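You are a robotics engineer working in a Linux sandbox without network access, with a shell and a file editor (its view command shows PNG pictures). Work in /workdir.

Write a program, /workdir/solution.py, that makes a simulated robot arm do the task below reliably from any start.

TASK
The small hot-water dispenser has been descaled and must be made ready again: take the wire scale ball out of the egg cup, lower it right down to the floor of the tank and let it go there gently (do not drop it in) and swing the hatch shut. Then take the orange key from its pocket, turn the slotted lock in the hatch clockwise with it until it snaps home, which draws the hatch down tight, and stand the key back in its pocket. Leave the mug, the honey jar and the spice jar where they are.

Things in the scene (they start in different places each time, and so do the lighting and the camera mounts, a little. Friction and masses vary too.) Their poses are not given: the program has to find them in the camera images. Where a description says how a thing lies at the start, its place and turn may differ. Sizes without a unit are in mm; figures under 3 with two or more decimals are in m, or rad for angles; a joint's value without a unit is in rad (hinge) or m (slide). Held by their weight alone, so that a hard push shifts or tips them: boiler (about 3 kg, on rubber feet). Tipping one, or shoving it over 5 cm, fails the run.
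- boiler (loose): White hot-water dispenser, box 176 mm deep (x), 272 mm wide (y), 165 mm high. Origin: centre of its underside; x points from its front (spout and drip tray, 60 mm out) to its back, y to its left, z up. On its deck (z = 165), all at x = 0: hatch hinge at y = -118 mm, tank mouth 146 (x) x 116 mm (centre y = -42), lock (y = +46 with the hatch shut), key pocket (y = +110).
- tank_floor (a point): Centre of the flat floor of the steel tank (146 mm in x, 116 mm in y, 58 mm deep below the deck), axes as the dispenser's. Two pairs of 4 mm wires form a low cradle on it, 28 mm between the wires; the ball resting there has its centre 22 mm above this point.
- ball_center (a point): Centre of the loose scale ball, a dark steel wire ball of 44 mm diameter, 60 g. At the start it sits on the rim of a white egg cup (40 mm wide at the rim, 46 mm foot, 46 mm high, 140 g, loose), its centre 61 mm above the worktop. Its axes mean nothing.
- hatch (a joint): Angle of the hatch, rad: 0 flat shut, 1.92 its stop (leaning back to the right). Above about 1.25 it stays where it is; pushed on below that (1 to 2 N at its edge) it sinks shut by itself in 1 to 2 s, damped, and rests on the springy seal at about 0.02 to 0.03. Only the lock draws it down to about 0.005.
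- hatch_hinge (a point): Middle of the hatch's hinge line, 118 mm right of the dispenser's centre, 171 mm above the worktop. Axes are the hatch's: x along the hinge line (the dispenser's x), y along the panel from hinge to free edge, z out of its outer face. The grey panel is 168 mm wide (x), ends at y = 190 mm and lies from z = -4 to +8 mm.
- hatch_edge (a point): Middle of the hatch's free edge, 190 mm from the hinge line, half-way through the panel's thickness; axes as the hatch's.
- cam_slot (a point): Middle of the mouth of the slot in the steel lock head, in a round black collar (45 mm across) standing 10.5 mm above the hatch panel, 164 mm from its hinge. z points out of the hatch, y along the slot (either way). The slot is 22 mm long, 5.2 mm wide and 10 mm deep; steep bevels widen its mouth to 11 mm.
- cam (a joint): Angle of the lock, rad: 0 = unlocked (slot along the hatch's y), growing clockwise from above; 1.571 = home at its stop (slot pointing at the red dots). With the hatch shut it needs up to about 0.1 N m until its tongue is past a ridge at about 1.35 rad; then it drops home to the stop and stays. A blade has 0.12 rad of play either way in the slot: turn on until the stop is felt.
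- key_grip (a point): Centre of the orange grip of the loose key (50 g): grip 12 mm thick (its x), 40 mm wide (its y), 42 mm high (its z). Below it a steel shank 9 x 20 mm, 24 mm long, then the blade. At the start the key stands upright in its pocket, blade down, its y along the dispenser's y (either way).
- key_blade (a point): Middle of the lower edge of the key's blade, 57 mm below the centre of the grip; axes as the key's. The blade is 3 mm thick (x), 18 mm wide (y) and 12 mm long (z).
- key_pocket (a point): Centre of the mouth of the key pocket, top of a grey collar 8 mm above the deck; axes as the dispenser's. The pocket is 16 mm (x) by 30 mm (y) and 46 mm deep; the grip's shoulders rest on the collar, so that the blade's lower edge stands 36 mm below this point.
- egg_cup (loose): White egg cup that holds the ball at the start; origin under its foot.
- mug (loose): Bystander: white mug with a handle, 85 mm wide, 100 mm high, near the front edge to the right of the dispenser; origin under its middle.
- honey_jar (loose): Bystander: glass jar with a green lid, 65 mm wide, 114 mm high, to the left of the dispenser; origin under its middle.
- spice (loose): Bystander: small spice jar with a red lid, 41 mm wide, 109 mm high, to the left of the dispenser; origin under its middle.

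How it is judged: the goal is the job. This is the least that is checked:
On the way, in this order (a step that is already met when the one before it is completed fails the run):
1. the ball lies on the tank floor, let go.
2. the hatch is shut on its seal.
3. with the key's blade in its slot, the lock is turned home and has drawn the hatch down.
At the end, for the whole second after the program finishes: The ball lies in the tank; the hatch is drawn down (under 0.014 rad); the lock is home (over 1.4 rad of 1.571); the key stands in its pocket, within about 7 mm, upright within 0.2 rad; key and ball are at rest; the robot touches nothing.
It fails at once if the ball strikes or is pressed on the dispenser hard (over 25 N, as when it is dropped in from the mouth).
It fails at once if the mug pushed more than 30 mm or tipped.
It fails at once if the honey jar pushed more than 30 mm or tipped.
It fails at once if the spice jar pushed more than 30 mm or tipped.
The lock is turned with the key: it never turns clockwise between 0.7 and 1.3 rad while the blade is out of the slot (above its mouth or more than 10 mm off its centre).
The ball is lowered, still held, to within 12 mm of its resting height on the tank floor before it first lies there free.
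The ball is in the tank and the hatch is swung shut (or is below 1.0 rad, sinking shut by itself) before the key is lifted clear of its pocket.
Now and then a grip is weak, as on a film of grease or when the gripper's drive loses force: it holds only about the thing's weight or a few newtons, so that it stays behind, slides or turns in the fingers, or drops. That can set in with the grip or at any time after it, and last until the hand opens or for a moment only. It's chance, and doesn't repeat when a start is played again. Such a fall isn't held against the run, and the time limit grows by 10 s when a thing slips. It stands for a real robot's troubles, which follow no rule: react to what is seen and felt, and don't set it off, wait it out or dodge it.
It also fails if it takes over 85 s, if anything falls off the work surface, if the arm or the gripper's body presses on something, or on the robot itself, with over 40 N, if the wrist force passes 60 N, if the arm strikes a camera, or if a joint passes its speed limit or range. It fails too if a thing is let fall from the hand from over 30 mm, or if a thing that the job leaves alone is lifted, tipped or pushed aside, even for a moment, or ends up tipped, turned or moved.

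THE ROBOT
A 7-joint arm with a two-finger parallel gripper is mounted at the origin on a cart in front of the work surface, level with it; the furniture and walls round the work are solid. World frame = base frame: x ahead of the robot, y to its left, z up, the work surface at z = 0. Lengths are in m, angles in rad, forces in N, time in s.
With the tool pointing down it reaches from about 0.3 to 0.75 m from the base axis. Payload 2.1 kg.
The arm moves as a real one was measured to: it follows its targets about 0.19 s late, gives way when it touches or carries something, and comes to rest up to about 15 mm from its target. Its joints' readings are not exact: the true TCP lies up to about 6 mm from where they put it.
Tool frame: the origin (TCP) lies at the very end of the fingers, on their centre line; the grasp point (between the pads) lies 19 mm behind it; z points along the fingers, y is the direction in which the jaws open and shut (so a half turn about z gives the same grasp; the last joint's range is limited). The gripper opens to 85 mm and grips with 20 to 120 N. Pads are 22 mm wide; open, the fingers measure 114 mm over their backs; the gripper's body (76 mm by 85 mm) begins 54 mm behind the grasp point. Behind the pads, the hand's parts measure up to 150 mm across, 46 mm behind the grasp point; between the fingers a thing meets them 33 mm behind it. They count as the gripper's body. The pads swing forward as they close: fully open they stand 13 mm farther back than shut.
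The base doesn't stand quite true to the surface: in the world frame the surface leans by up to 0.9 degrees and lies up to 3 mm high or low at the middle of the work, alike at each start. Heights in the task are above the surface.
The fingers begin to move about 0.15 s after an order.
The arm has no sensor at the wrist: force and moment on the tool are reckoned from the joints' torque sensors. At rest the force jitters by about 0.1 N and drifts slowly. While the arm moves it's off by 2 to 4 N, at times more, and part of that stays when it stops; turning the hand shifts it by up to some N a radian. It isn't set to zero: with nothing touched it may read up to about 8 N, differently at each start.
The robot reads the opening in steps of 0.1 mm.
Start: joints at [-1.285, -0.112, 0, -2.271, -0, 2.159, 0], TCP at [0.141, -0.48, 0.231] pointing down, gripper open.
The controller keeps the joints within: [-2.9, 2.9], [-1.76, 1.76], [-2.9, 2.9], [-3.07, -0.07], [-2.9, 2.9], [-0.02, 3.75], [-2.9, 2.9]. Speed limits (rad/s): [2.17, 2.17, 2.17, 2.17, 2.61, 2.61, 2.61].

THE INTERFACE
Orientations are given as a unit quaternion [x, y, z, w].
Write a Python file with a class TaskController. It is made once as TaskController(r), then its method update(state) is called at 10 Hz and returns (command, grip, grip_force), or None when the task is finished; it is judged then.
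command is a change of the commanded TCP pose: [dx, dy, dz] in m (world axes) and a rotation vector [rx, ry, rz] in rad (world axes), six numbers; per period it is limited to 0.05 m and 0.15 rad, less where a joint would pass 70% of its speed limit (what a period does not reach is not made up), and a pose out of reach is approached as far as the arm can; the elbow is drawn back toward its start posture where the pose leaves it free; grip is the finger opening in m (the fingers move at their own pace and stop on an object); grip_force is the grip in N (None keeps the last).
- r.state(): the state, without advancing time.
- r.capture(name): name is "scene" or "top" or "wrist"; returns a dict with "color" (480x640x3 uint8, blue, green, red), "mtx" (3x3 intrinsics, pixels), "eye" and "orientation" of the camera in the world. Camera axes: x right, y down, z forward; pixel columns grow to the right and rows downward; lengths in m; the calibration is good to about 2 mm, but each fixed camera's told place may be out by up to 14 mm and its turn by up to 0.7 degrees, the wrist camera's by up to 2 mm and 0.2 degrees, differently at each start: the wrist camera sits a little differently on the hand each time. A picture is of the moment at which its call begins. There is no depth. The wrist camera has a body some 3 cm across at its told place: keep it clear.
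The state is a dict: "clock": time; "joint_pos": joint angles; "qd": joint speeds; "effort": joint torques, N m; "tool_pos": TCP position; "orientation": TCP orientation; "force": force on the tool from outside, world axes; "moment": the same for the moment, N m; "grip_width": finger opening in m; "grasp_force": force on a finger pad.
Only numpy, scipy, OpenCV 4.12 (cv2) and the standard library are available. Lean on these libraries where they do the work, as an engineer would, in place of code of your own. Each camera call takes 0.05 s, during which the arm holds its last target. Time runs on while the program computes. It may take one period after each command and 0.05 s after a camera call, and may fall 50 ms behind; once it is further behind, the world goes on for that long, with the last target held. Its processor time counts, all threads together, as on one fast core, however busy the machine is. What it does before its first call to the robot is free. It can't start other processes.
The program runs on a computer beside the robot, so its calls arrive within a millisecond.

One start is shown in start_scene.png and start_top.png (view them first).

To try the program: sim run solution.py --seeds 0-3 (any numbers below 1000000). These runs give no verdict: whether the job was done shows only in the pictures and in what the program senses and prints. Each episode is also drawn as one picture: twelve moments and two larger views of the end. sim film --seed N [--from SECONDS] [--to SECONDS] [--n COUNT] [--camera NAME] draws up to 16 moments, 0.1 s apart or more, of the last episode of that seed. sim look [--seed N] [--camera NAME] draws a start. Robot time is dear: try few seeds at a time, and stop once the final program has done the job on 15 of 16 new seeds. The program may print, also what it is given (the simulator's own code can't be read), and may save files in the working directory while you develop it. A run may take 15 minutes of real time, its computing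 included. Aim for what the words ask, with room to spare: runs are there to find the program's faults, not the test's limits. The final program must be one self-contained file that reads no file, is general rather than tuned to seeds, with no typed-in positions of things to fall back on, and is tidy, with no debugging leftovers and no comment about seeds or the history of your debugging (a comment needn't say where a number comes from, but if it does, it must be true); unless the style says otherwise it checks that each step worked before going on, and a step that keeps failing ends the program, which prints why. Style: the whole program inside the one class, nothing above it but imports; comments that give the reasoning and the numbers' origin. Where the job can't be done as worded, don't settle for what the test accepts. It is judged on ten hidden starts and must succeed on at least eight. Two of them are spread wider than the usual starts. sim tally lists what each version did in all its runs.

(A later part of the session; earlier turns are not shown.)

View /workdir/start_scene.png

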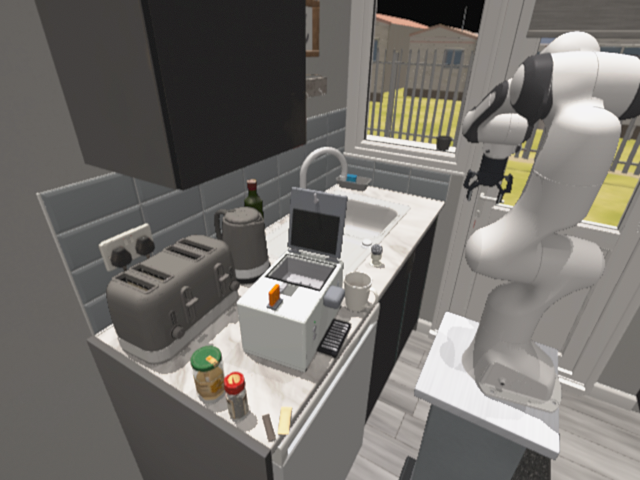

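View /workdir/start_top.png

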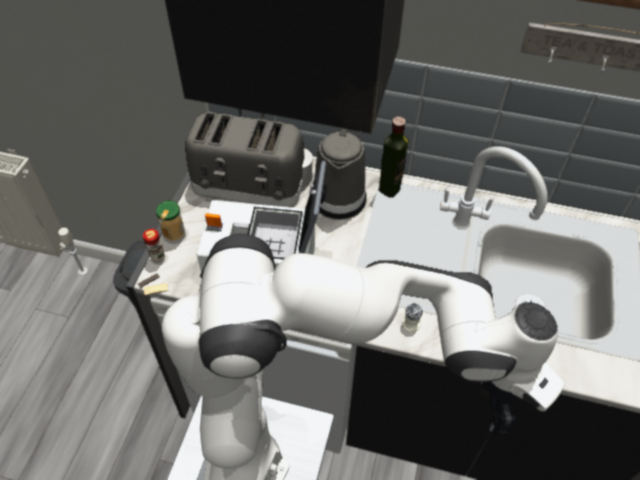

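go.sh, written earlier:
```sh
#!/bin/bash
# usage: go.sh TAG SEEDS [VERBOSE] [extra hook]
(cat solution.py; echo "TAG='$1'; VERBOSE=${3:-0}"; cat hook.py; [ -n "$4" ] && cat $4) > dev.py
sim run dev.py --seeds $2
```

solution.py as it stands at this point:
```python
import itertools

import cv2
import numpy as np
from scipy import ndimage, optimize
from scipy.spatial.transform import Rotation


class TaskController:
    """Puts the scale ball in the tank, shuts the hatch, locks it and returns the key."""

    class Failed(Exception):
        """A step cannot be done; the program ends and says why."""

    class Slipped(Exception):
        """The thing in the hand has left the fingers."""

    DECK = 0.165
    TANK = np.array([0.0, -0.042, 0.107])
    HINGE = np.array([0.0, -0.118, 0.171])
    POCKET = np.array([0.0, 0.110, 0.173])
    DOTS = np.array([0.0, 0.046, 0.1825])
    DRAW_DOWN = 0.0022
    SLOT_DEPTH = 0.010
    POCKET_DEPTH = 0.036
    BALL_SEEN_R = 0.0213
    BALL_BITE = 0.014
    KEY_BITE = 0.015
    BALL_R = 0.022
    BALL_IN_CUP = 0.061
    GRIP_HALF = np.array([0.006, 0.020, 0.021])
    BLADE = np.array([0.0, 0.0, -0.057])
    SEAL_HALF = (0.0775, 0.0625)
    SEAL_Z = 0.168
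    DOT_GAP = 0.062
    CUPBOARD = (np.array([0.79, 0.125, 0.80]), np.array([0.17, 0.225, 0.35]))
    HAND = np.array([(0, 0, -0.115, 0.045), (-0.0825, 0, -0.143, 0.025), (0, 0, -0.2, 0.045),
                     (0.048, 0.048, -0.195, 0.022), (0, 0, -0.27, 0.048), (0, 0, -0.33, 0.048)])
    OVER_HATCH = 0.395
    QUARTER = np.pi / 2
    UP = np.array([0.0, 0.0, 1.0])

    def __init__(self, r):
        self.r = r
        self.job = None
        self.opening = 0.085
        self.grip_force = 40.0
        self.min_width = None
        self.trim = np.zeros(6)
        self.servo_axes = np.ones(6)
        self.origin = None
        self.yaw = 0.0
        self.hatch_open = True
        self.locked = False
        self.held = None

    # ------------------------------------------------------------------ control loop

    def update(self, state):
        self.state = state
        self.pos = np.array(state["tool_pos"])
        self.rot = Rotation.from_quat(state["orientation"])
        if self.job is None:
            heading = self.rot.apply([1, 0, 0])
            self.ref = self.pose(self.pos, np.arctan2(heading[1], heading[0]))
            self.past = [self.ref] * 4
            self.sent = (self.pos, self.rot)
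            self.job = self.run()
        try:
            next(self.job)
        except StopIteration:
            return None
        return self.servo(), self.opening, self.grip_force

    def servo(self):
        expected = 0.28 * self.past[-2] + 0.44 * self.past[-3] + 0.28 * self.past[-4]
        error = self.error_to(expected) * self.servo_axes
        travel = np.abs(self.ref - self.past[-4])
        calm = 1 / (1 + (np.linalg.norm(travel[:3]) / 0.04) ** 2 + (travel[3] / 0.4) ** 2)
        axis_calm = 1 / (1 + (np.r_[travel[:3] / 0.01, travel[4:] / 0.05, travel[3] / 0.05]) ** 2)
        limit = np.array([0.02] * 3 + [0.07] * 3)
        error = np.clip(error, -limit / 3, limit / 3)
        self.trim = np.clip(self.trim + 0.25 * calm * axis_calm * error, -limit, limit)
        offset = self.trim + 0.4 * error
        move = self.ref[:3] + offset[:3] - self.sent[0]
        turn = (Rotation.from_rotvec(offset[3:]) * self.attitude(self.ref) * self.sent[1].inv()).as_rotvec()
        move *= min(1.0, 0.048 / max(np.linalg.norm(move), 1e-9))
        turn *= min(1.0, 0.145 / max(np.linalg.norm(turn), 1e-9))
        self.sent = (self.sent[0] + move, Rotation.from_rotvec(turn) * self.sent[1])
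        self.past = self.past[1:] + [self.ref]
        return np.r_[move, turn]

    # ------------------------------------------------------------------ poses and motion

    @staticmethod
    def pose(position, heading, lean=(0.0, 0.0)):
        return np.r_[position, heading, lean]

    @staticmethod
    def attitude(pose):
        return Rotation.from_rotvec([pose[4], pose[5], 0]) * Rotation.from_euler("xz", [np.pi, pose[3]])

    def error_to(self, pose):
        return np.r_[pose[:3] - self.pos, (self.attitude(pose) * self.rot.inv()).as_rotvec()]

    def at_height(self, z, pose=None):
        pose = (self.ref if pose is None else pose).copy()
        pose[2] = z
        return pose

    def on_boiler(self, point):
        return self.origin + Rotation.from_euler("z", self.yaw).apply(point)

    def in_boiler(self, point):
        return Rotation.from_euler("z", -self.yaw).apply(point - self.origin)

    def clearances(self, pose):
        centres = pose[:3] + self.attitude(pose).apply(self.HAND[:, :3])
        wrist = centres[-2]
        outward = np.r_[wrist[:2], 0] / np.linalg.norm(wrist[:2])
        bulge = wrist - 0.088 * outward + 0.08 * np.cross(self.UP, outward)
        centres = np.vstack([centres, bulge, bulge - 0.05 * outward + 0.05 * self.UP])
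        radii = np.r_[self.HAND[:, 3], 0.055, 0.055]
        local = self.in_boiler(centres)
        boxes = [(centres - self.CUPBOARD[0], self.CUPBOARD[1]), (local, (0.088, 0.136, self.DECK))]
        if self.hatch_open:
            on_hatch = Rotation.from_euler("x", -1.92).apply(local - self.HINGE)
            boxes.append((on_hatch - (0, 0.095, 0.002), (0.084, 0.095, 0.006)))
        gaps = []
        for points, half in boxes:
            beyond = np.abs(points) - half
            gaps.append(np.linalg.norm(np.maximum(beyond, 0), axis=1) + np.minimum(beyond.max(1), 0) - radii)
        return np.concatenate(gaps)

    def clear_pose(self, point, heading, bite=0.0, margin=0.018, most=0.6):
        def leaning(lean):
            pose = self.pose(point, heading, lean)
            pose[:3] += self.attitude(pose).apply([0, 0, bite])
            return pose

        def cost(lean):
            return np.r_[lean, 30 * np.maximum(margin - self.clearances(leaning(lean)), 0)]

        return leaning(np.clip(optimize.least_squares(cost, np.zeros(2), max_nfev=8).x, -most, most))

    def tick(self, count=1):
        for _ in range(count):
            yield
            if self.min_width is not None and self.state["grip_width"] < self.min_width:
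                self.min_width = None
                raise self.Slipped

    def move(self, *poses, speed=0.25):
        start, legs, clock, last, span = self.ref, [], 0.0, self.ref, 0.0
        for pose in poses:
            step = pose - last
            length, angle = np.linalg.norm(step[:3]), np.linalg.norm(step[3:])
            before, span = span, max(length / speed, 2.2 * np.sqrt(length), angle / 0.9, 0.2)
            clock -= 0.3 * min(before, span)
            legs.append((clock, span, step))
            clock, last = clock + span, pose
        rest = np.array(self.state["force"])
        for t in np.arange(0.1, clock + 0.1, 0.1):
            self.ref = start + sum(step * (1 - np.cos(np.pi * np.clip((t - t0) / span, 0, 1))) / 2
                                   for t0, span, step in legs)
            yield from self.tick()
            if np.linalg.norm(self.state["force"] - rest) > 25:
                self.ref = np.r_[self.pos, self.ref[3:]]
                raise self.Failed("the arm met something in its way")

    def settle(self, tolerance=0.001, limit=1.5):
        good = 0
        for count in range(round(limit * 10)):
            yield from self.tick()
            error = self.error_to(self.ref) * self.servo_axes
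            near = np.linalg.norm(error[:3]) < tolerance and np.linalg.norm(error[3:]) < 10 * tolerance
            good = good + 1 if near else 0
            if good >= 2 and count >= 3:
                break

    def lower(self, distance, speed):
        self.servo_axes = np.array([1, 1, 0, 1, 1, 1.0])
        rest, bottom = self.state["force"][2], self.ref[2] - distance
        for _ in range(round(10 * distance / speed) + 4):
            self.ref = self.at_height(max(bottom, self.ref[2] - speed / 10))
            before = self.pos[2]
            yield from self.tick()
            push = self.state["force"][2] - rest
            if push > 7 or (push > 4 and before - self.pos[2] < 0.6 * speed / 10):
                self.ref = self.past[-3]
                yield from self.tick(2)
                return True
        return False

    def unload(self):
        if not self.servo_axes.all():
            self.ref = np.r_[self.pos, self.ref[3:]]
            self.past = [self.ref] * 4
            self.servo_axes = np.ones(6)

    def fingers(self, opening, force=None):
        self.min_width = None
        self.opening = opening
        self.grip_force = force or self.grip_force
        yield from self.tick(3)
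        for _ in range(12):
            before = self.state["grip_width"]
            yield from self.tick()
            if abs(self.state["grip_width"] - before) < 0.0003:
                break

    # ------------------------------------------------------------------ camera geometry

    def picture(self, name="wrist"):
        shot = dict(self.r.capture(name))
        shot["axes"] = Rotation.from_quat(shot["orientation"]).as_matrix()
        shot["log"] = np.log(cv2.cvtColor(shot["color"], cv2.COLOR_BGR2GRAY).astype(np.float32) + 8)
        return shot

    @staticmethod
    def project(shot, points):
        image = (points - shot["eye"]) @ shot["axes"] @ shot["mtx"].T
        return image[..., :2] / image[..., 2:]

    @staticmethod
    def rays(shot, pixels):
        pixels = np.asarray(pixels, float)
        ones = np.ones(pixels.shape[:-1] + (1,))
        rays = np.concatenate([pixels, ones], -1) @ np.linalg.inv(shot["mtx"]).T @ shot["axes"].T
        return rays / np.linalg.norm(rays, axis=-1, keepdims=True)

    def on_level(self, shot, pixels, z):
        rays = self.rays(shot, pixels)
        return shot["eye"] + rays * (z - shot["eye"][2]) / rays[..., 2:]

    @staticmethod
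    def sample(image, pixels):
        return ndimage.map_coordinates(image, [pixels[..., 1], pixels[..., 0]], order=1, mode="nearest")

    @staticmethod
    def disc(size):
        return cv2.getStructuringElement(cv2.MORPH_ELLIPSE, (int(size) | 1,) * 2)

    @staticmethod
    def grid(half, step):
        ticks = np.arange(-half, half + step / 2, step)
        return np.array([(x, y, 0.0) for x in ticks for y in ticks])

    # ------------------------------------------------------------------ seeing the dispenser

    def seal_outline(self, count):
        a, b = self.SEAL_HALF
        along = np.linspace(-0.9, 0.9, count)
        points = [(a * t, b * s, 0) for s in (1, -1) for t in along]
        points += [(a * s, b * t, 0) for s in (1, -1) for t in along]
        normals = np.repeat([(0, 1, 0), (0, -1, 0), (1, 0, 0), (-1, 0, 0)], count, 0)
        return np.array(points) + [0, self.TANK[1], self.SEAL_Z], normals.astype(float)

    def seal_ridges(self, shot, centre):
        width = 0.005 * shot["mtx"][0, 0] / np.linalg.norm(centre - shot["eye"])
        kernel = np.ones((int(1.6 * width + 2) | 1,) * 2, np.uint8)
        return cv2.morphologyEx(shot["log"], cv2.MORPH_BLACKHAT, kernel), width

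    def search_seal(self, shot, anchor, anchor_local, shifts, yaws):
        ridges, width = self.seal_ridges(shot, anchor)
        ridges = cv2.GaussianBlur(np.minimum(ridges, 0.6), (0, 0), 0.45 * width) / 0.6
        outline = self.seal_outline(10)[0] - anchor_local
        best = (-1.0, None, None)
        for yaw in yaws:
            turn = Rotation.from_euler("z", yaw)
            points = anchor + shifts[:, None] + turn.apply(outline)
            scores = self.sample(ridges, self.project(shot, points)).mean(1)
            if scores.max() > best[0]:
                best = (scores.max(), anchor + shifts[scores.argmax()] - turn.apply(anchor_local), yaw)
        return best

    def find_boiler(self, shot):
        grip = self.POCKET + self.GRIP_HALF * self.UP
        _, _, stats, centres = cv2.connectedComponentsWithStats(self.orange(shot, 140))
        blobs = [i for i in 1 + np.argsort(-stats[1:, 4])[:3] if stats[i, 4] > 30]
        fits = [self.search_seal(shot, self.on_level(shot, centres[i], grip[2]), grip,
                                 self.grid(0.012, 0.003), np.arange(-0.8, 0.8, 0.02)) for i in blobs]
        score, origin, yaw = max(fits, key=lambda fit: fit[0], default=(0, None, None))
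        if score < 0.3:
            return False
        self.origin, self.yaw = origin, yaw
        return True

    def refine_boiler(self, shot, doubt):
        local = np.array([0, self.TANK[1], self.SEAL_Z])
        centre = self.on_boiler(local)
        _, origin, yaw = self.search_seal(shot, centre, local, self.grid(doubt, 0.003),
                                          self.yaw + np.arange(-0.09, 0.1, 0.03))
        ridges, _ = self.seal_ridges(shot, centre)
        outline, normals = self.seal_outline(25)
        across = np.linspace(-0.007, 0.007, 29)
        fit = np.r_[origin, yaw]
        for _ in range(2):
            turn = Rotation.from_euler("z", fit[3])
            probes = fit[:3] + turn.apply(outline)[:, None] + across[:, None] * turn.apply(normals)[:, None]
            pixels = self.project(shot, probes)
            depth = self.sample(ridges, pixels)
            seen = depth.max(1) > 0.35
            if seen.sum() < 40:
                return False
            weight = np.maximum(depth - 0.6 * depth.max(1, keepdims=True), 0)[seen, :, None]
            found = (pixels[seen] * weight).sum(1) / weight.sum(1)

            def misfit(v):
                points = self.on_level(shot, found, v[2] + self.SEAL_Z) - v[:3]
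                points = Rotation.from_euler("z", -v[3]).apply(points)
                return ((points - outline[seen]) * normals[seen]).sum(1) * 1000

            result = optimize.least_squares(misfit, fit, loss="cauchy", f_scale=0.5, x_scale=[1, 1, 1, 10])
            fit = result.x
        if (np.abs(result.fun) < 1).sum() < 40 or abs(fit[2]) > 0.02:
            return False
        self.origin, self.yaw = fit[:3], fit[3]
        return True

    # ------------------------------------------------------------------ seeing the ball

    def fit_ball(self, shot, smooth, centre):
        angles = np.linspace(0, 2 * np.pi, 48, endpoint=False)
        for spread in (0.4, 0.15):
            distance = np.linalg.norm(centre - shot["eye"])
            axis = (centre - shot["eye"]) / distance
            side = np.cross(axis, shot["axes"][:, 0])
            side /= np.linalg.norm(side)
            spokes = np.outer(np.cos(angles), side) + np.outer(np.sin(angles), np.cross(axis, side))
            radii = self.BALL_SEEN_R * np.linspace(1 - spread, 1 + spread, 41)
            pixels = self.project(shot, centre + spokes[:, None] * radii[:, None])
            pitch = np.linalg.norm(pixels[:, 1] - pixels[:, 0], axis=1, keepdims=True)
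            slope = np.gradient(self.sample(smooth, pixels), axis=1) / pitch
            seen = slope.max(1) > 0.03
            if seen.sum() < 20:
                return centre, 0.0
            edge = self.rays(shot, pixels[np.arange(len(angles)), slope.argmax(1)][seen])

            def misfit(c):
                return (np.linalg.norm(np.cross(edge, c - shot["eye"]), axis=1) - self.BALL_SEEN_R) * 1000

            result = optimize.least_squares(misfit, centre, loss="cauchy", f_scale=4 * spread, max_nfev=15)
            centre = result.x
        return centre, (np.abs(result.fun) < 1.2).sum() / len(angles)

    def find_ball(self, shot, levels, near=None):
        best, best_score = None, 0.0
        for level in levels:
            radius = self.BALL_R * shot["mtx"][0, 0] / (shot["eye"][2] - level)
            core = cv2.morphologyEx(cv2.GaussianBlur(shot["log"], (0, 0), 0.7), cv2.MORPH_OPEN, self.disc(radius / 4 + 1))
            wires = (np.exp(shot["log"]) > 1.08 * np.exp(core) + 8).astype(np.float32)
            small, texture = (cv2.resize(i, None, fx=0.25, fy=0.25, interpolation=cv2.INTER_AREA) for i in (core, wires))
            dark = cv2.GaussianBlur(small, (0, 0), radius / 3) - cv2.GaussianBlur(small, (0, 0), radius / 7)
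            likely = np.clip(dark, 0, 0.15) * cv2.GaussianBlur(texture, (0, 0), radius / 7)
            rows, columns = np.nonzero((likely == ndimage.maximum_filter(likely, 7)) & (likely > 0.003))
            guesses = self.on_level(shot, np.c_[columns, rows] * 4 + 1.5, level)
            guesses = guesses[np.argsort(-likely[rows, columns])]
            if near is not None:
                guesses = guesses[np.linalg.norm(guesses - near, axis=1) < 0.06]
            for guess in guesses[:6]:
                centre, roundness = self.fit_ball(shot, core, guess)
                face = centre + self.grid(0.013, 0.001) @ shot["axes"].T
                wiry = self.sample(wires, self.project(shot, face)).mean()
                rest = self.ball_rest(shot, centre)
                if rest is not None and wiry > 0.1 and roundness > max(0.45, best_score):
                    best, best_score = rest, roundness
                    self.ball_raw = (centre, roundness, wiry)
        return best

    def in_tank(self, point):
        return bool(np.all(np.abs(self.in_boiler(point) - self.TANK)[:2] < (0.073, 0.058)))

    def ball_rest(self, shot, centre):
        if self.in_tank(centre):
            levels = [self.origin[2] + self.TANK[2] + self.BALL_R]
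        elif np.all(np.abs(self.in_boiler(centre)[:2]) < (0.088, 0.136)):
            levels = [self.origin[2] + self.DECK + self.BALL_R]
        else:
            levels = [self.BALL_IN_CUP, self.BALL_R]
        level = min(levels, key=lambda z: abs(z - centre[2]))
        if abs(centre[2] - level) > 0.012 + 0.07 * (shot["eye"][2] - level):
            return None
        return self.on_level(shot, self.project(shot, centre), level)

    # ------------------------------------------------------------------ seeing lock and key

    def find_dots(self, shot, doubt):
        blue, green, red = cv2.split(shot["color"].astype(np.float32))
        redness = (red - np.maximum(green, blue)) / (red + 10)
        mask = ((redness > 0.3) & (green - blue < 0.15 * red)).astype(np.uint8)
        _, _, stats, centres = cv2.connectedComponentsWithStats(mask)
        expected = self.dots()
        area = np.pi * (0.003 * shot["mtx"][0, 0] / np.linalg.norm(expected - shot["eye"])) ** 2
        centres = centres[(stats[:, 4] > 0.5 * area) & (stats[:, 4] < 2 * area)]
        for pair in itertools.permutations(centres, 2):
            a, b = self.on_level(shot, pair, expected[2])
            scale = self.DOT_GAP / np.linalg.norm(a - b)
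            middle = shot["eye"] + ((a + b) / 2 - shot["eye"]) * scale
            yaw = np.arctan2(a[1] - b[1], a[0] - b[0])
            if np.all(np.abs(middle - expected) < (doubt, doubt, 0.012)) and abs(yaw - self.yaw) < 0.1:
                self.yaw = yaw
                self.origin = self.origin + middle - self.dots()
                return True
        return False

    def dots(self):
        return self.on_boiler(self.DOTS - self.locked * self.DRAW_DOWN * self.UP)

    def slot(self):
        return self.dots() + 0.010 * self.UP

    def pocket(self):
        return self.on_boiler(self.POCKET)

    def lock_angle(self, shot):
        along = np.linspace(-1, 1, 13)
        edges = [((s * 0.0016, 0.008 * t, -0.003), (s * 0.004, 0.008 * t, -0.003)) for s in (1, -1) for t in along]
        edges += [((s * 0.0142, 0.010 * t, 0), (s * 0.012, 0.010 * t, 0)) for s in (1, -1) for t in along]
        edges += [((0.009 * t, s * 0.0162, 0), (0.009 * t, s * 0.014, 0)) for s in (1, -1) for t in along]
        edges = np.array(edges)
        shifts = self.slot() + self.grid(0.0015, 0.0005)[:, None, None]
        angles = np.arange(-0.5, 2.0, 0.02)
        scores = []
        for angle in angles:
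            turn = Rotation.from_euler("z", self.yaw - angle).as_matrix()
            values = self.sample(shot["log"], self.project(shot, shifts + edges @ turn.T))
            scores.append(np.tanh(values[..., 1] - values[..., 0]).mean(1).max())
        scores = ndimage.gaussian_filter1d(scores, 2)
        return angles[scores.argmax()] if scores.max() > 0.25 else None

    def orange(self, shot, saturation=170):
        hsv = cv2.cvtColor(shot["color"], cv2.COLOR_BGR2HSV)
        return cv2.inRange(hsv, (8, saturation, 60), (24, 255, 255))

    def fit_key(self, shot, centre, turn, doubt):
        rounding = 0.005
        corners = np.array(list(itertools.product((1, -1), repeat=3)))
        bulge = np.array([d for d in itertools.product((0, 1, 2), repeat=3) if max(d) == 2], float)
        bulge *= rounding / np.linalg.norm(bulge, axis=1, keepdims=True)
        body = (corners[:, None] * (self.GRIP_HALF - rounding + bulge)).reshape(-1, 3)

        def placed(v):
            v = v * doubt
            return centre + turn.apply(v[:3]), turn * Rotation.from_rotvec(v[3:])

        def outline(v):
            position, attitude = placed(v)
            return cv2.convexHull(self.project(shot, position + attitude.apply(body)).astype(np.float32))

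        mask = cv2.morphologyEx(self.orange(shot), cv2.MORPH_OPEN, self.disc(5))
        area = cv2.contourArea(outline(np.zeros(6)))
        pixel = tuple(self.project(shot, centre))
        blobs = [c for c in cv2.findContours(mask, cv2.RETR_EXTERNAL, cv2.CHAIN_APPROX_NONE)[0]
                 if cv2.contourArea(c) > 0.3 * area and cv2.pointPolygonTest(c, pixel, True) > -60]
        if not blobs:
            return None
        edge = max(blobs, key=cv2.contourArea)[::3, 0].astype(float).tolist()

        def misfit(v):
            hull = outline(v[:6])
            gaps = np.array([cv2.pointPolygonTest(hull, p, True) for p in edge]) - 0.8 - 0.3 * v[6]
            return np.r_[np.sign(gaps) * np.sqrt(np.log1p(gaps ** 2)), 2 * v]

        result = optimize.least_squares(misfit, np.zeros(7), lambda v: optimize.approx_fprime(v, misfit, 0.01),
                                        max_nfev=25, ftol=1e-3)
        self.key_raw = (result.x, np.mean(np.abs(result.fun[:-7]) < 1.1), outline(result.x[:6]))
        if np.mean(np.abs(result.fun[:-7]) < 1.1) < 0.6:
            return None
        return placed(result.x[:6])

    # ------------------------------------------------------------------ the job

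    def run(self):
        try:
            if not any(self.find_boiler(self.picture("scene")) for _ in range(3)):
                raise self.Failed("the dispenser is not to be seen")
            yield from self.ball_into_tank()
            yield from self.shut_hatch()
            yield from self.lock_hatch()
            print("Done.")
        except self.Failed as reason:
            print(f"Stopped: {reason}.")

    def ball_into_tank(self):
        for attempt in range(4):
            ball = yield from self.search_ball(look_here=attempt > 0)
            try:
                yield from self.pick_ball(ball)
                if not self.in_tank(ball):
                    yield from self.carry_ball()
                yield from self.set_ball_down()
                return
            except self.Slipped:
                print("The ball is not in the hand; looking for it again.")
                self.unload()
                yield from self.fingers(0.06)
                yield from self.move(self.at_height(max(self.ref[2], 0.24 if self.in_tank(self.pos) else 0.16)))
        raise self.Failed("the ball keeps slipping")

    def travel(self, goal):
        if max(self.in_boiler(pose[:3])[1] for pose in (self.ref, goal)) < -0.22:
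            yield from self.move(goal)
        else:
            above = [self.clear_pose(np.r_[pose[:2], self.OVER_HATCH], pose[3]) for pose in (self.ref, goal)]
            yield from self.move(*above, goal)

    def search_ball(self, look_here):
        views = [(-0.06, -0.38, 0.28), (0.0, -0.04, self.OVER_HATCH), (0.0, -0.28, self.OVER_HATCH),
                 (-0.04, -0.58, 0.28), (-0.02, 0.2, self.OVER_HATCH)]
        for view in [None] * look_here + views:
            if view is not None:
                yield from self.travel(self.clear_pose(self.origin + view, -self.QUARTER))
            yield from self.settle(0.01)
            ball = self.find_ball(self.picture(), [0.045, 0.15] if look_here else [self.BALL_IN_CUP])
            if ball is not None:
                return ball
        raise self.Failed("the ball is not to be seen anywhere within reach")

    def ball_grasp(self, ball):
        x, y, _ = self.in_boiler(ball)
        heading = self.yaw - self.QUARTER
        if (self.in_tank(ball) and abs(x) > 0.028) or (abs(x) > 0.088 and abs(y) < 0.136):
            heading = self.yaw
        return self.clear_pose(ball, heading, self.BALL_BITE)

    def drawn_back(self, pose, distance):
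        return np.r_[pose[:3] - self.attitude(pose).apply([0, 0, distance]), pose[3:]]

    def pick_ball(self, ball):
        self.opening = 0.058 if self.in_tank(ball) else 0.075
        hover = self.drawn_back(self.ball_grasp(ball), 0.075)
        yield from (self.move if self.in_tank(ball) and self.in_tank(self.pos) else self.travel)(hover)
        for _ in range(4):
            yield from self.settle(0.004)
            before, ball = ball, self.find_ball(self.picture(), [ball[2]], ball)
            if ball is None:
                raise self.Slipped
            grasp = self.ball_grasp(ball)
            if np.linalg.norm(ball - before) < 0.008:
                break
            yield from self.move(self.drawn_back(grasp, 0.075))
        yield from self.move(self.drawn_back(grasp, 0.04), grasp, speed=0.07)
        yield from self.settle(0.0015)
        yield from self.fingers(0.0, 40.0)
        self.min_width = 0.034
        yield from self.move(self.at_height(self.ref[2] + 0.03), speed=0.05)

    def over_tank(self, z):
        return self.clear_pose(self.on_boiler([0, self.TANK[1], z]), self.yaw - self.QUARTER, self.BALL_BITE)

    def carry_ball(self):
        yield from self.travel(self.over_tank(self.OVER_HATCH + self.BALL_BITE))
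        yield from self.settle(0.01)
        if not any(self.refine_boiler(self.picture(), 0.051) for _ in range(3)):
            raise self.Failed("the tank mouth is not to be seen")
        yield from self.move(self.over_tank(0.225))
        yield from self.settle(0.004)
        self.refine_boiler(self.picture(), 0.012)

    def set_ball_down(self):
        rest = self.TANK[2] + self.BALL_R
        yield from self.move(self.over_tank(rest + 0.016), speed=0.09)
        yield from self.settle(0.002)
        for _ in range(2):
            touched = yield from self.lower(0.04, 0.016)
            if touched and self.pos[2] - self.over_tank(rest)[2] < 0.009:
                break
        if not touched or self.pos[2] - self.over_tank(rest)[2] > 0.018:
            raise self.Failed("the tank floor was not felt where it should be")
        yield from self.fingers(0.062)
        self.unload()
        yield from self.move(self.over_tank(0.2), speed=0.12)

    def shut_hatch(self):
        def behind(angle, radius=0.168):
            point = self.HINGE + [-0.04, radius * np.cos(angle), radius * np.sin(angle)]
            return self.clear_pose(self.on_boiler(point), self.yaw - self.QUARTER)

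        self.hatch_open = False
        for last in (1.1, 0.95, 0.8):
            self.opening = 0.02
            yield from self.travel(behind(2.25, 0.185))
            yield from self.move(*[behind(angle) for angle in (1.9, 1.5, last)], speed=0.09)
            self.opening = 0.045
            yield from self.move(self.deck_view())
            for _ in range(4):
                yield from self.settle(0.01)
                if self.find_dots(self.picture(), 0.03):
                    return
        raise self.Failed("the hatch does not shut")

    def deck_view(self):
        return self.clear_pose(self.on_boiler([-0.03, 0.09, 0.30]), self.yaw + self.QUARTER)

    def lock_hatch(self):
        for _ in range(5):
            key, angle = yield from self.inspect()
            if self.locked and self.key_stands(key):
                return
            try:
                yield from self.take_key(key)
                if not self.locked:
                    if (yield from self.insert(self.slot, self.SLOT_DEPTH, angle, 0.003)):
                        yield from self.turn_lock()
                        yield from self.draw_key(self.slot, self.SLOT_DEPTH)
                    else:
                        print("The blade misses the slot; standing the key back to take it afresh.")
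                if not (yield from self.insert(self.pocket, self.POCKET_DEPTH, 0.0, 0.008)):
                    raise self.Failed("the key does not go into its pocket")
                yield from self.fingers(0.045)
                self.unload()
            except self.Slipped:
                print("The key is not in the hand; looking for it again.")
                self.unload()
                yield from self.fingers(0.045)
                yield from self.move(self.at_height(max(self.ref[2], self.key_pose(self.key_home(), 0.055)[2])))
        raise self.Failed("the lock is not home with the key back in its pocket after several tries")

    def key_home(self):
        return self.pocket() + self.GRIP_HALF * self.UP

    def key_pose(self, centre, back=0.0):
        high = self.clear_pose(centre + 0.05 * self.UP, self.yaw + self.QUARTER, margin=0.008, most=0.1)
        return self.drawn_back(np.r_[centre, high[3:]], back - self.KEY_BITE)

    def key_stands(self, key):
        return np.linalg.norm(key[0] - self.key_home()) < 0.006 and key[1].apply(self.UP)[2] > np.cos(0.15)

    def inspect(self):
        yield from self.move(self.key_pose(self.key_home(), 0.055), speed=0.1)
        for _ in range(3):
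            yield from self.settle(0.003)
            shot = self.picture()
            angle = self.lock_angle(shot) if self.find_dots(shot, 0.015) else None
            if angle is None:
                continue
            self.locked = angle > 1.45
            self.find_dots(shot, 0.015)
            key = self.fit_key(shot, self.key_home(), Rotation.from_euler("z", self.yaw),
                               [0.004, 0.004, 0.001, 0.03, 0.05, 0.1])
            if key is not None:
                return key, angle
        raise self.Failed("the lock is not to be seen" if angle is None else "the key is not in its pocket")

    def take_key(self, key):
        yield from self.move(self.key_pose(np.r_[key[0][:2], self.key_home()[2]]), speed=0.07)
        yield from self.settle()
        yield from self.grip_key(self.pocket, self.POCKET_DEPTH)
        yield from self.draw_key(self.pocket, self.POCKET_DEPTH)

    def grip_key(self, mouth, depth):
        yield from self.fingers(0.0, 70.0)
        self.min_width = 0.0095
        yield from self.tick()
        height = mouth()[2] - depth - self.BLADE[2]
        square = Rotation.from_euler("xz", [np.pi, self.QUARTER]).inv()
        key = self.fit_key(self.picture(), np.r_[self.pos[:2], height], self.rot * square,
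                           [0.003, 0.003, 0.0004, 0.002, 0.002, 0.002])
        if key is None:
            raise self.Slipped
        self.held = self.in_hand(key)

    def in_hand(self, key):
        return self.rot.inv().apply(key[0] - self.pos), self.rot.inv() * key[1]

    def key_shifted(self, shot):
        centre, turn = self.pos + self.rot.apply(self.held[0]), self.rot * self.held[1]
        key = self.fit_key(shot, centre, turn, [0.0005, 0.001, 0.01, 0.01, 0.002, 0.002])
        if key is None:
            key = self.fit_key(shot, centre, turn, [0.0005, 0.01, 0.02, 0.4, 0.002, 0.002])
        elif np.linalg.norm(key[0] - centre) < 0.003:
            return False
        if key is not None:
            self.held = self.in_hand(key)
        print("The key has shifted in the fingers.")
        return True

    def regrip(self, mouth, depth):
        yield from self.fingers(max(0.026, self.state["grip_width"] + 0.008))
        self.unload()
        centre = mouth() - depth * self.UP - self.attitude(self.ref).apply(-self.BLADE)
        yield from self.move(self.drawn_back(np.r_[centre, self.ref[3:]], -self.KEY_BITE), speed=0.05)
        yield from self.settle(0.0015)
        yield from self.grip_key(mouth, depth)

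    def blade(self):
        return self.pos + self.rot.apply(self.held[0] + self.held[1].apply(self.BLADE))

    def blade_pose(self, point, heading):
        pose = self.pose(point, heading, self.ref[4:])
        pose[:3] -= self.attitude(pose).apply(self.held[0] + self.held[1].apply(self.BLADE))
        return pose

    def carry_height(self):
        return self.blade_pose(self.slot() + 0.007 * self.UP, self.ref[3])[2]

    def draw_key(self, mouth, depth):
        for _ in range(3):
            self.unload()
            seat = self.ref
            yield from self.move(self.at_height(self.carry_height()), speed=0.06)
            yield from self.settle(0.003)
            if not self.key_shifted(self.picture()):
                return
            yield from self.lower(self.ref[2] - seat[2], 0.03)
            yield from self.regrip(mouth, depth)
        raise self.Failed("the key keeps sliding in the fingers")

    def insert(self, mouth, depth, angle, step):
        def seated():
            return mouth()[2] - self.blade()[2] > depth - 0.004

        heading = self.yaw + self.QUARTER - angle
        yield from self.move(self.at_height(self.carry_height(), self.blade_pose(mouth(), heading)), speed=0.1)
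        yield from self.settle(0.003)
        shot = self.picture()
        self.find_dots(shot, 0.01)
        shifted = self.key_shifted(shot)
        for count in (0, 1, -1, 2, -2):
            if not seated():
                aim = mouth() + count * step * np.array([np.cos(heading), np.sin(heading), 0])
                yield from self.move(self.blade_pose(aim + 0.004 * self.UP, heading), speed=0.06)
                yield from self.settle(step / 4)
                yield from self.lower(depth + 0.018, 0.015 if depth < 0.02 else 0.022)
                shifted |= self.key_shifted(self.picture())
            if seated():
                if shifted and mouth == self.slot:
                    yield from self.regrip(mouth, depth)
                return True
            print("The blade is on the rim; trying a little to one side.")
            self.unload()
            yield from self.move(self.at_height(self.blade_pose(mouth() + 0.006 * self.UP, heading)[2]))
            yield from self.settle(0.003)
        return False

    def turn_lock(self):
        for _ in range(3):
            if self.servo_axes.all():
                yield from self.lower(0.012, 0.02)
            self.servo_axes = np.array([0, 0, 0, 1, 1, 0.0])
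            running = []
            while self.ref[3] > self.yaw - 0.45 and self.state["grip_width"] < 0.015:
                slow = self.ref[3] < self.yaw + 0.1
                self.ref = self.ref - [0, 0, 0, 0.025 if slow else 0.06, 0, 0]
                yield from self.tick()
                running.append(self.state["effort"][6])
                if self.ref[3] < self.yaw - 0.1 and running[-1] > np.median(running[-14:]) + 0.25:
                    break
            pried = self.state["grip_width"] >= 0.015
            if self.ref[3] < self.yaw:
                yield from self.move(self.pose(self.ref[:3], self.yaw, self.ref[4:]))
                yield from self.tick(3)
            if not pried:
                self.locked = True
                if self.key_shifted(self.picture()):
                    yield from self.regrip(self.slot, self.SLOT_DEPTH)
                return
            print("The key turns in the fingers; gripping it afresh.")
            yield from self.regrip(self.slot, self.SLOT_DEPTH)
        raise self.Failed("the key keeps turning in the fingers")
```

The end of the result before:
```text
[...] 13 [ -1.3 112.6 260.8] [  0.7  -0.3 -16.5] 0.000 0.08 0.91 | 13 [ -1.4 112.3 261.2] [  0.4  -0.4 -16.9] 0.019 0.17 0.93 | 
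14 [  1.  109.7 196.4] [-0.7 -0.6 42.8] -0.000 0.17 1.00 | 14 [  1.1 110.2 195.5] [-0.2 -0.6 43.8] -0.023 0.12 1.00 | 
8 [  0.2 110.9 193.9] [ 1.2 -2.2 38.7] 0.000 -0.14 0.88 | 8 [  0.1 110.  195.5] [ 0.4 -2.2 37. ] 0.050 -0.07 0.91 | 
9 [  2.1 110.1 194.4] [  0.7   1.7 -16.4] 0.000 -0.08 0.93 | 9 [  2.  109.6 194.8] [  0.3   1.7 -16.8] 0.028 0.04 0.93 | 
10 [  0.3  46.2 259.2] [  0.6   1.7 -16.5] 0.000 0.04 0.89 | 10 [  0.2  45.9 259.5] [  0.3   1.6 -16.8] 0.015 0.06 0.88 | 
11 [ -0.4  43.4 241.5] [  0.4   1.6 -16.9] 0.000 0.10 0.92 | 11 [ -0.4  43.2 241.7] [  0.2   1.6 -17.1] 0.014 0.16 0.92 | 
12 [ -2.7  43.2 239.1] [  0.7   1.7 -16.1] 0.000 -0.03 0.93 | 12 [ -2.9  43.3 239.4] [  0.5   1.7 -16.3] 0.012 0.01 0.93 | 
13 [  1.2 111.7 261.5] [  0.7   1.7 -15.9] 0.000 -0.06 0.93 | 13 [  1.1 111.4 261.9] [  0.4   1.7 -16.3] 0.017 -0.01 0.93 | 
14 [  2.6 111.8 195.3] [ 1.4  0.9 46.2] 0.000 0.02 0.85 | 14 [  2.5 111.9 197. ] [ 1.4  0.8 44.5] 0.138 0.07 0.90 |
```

```bash
cd /workdir; sed -i 's/rounding = 0.005/rounding = 0.0043/' solution.py; ./go.sh b 2-5 1 | sed 's/np.float[0-9]*//g; s/array//g'
```

```text
seed 2: ran (49.63 s, 0.13 s of it while the program computed)
  peaks (forces smoothed over 0.04 s; joint_speed as a share of its limit): {'wrist_N': 8.02, 'joint_speed': 0.5}
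  printed:
    0.0 #0 boiler True [ 0.4755  0.1794 -0.    ] -0.18
    2.0 #1 ball [ 0.4493 -0.2168  0.061 ] (([ 0.4499, -0.2189,  0.053 ]), (0.5208333333333334), (0.3458301))
    3.5 #2 ball [ 0.4535 -0.2147  0.061 ] (([ 0.4535, -0.2146,  0.0613]), (0.6458333333333334), (0.35024676))
    8.9 #3 refine True [ 0.4959  0.1423 -0.0018] -0.17
    10.4 #4 refine True [ 0.4936  0.1468 -0.0027] -0.162
    13.3 #4 lower True [  0.7 -42.7 120.8] lean [0. 0.]
    22.4 #5 dots True [2.7 4.  4.5] -0.167
    24.7 #6 dots True [-0.6  1.1  0.5] -0.164
    24.7 #6 angle 0.24000000000000066
    24.7 #6 dots True [ 0.  0. -0.] -0.164
    24.7 #6 key [  0.1 109.7 193.7] [ 0.014 -0.002 -0.013] hand [-0.1 -2.4 39.1] 0.99
    27.7 #7 key [ -0.  111.2 193.9] [ 0.001 -0.001  0.   ] hand [  1.5   0.  -14.9] 0.92
    29.6 #8 key [  1.1 113.  253.9] [ 0.003 -0.001  0.001] hand [  2.2   0.1 -13.9] 0.91
    31.0 #9 dots True [ 0.3 -0.4 -1.3] -0.164
    31.0 #9 key [ -1.8  46.  258. ] [-0.     0.004 -0.242] hand [  2.2   0.  -14.4] 0.86
    34.6 #9 lower True [  1.2  47.1 181.2] lean [0. 0.]
    34.6 #10 key [  1.1  47.4 238.3] [ 0.003 -0.003 -0.242] hand [  1.9  -0.  -14.9] 0.92
    39.1 #11 key [  3.8  43.9 237.3] [ 0.006 -0.003 -1.587] hand [  2.2   0.1 -14. ] 0.90
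    40.6 #12 key [  6.2  45.1 255. ] [ 0.001 -0.001 -1.569] hand [  2.    0.  -14.6] 0.90
    42.9 #13 dots True [-0.3  0.5  0.8] -0.164
    42.9 #13 key [ -0.6 109.8 252.6] [ 0.005  0.002 -0.004] hand [  2.2   0.1 -13.9] 0.90
    46.5 #13 lower True [  1.  110.5 137. ] lean [0. 0.]
    46.5 #14 key [  0.8 111.  193.2] [ 0.004 -0.003  0.001] hand [  2.1   0.  -14. ] 0.92
    48.2 #15 dots True [-0.1  0.2 -0. ] -0.164
    48.2 #15 angle 1.5600000000000018
    48.2 #15 dots True [0. 0. 0.] -0.164
    48.2 #15 key [  1.6 109.7 193.8] [ 0.009  0.016 -0.017] hand [ 0.8  1.  40.2] 0.80
    Done.
    id 01568
seed 3: ran (51.75 s, 0.15 s of it while the program computed)
  peaks (forces smoothed over 0.04 s; joint_speed as a share of its limit): {'wrist_N': 6.11, 'joint_speed': 0.5}
  printed:
    0.0 #0 boiler True [ 0.4879  0.153  -0.    ] 0.04
    2.0 #1 ball [ 0.4464 -0.2539  0.061 ] (([ 0.4465, -0.2546,  0.0584]), (0.8125), (0.22177273))
    3.4 #2 ball [ 0.4484 -0.2501  0.061 ] (([ 0.4484, -0.2497,  0.0619]), (0.8541666666666666), (0.30663493))
    9.8 #3 refine True [ 0.4892  0.139  -0.0008] 0.029
    11.2 #4 refine True [ 0.4875  0.1438 -0.0015] 0.036
    14.2 #4 lower True [  0.6 -41.9 118. ] lean [0. 0.]
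    23.1 #5 dots True [3.6 0.6 4.5] 0.033
    25.5 #6 dots True [-0.8  1.2  0.3] 0.033
    25.5 #6 angle 0.24000000000000066
    25.5 #6 dots True [-0.  0. -0.] 0.033
    25.5 #6 key [ -0.2 109.9 193.7] [0.013 0.002 0.008] hand [ 1.1 -2.5 39.5] 1.00
    28.5 #7 key [ -0.5 111.3 193.9] [-0.    -0.001 -0.001] hand [  1.4   0.2 -15. ] 0.87
    30.4 #8 key [  1.2 112.7 253.4] [ 0.005  0.    -0.003] hand [  2.1   0.3 -13.5] 0.86
    32.1 #9 dots True [-0.3 -0.6 -1.1] 0.033
    32.1 #9 key [ -1.2  48.6 257.1] [ 0.005  0.006 -0.243] hand [  2.1   0.3 -13.6] 0.88
    35.8 #9 lower True [  0.6  46.2 181.3] lean [0. 0.]
    35.8 #10 key [  0.6  46.9 236.8] [ 0.003 -0.004 -0.242] hand [  2.1   0.3 -13.6] 0.90
    40.1 #11 key [  2.5  44.6 236.4] [ 0.004 -0.004 -1.579] hand [  2.    0.3 -13.7] 0.92
    42.0 #12 key [  4.8  44.6 253.1] [-0.001 -0.002 -1.569] hand [  1.9   0.3 -13.9] 0.91
    44.2 #13 dots True [0.3 0.7 0.8] 0.033
    44.2 #13 key [ -0.9 108.7 252.5] [ 0.002 -0.002  0.001] hand [  2.1   0.3 -13.5] 0.87
    48.7 #13 lower True [  0.9 110.8 137.1] lean [0. 0.]
    48.7 #14 key [  0.8 111.1 193. ] [ 0.005 -0.003 -0.001] hand [  2.    0.3 -13.9] 0.90
    50.3 #15 dots True [-0.   0.1  0. ] 0.032
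    50.3 #15 angle 1.5600000000000018
    50.3 #15 dots True [0. 0. 0.] 0.032
    50.3 #15 key [  1.5 109.7 193.6] [0.013 0.004 0.012] hand [-0.6  0.7 42. ] 0.99
    Done.
    id 12512
seed 4: ran (56.04 s, 0.14 s of it while the program computed)
  peaks (forces smoothed over 0.04 s; joint_speed as a share of its limit): {'wrist_N': 6.5, 'joint_speed': 0.51}
  printed:
    0.0 #0 boiler True [ 0.5341  0.2167 -0.    ] -0.16
    2.4 #1 ball [ 0.4222 -0.2431  0.061 ] (([ 0.4219, -0.2439,  0.0592]), (0.75), (0.28629464))
    3.8 #2 ball [ 0.4222 -0.2386  0.061 ] (([ 0.4208, -0.2436,  0.0473]), (0.7083333333333334), (0.40537423))
    9.7 #3 refine True [ 0.542   0.2071 -0.0039] -0.17
    11.1 #4 refine True [ 0.5395  0.2117 -0.0043] -0.164
    13.8 #4 lower True [  0.3 -42.6 120.5] lean [0. 0.]
    22.9 #5 dots True [3.4 0.2 4.7] -0.171
    24.1 #6 dots True [-0.5  0.7  0.1] -0.167
    24.1 #6 angle 0.3000000000000007
    24.1 #6 dots True [-0.  0.  0.] -0.167
    24.1 #6 key [ -0.2 109.5 193.9] [ 0.    -0.007 -0.003] hand [-0.2 -1.4 40.8] 0.89
    27.1 #7 key [  1.1 110.7 193.7] [-0.081 -0.024 -0.001] hand [  1.4   0.2 -15.3] 0.82
    28.7 #8 key [ -1.4 110.2 254.1] [-0.074 -0.024 -0.003] hand [  2.    0.3 -14.1] 0.80
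    29.9 #9 dots True [-0.3 -0.3 -0.8] -0.165
    29.9 #9 key [ -2.1  49.9 256. ] [-0.076 -0.028 -0.298] hand [  2.2   0.3 -14.4] 0.85
    33.0 #9 lower True [  0.3  47.5 190.3] lean [-0.08 -0.01]
    33.0 #10 key [ -0.6  52.2 246.3] [-0.066 -0.032 -0.303] hand [  2.1   0.3 -14.5] 0.87
    The blade is on the rim; trying a little to one side.
    36.5 #10 lower True [ -0.2  48.2 190.3] lean [-0.08 -0.01]
    36.5 #11 key [ -0.7  53.5 246.3] [-0.077 -0.028 -0.302] hand [  2.2   0.3 -14.5] 0.87
    The blade is on the rim; trying a little to one side.
    41.0 #11 lower True [ -0.9  43.  182.3] lean [-0.08 -0.01]
    41.0 #12 key [ -1.9  47.8 238.1] [-0.071 -0.033 -0.301] hand [  2.    0.3 -14.3] 0.82
    45.4 #13 key [ -2.7  49.8 237.4] [-0.037 -0.076 -1.579] hand [  2.2   0.4 -14.8] 0.87
    46.5 #14 key [ -1.   50.4 253.5] [-0.041 -0.079 -1.568] hand [  2.1   0.4 -14.9] 0.89
    48.7 #15 dots True [0.3 0.4 0.4] -0.165
    48.7 #15 key [ -0.5 113.5 252.2] [-0.075 -0.019  0.002] hand [  2.2   0.3 -14. ] 0.84
    53.1 #15 lower True [  0.3 110.3 137. ] lean [-0.08 -0.01]
    53.1 #16 key [ -0.8 115.3 192.9] [-0.075 -0.022 -0.   ] hand [  2.1   0.3 -14.4] 0.85
    54.6 #17 dots True [-0.1  0.1 -0.2] -0.168
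    54.6 #17 angle 1.5800000000000018
    54.6 #17 dots True [0. 0. 0.] -0.168
    54.6 #17 key [  0.4 114.  194. ] [-0.001 -0.008 -0.006] hand [ 3.6  0.  41.6] 0.78
    Done.
    id 40747
seed 5: ran (50.13 s, 0.12 s of it while the program computed)
  peaks (forces smoothed over 0.04 s; joint_speed as a share of its limit): {'wrist_N': 7.51, 'joint_speed': 0.5}
  printed:
    0.0 #0 boiler True [ 0.5179  0.1949 -0.    ] -0.06
    2.2 #1 ball [ 0.4218 -0.2371  0.061 ] (([ 0.4222, -0.2355,  0.0651]), (0.7083333333333334), (0.34772667))
    3.7 #2 ball [ 0.4228 -0.2334  0.061 ] (([ 0.4227, -0.2337,  0.0603]), (0.7708333333333334), (0.33057377))
    9.6 #3 refine True [ 0.5144  0.1863 -0.003 ] -0.092
    11.0 #4 refine True [ 0.5119  0.1909 -0.0036] -0.084
    13.9 #4 lower True [  0.  -42.4 120.4] lean [0. 0.]
    22.9 #5 dots True [ 1.6 -1.9  5. ] -0.089
    25.2 #6 dots True [-0.7  1.1 -0.5] -0.087
    25.2 #6 angle 0.2800000000000007
    25.2 #6 dots True [0. 0. 0.] -0.087
    25.2 #6 key [  0.2 110.1 193.8] [ 0.015 -0.004 -0.012] hand [-0.  -2.8 40. ] 0.96
    28.2 #7 key [  0.2 111.2 193.8] [-0.001 -0.002  0.001] hand [  1.3  -0.1 -14.7] 0.95
    30.1 #8 key [  1.6 111.9 254.5] [-0.001 -0.003 -0.   ] hand [  2.   -0.1 -13.7] 0.95
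    31.6 #9 dots True [-0.5 -0.4 -0.3] -0.087
    31.6 #9 key [ -1.2  45.8 256.9] [-0.001  0.003 -0.276] hand [  1.9  -0.1 -14.2] 0.91
    35.2 #9 lower True [  0.6  46.6 180.8] lean [0. 0.]
    35.2 #10 key [  0.6  46.9 237.3] [ 0.005 -0.003 -0.28 ] hand [  1.9  -0.1 -14.2] 0.94
    39.7 #11 key [  1.9  47.9 237.3] [ 0.004  0.001 -1.613] hand [  1.7  -0.1 -14.9] 0.99
    41.4 #12 key [  3.3  49.4 254.8] [-0.001  0.001 -1.572] hand [  1.7  -0.1 -14.8] 1.00
    43.6 #13 dots True [0.5 0.4 0.1] -0.086
    43.6 #13 key [ -0.2 108.2 253. ] [ 0.004  0.    -0.001] hand [  2.   -0.1 -13.6] 0.97
    47.0 #13 lower True [  1.2 109.9 136.7] lean [0. 0.]
    47.0 #14 key [  1.  110.7 192.7] [ 0.001 -0.005 -0.001] hand [  2.1  -0.1 -13.7] 0.99
    48.7 #15 dots True [-0.1  0.1  0.2] -0.084
    48.7 #15 angle 1.5600000000000018
    48.7 #15 dots True [0. 0. 0.] -0.084
    48.7 #15 key [  2.2 109.4 193.8] [ 0.013 -0.011 -0.028] hand [-0.6  1.  40.8] 0.97
    Done.
    id 03273
seed 2 drawn, picture: /workdir/pics/film_16_2.png
seed 3 drawn, picture: /workdir/pics/film_16_3.png
seed 4 drawn, picture: /workdir/pics/film_16_4.png
seed 5 drawn, picture: /workdir/pics/film_16_5.png
4 run
```

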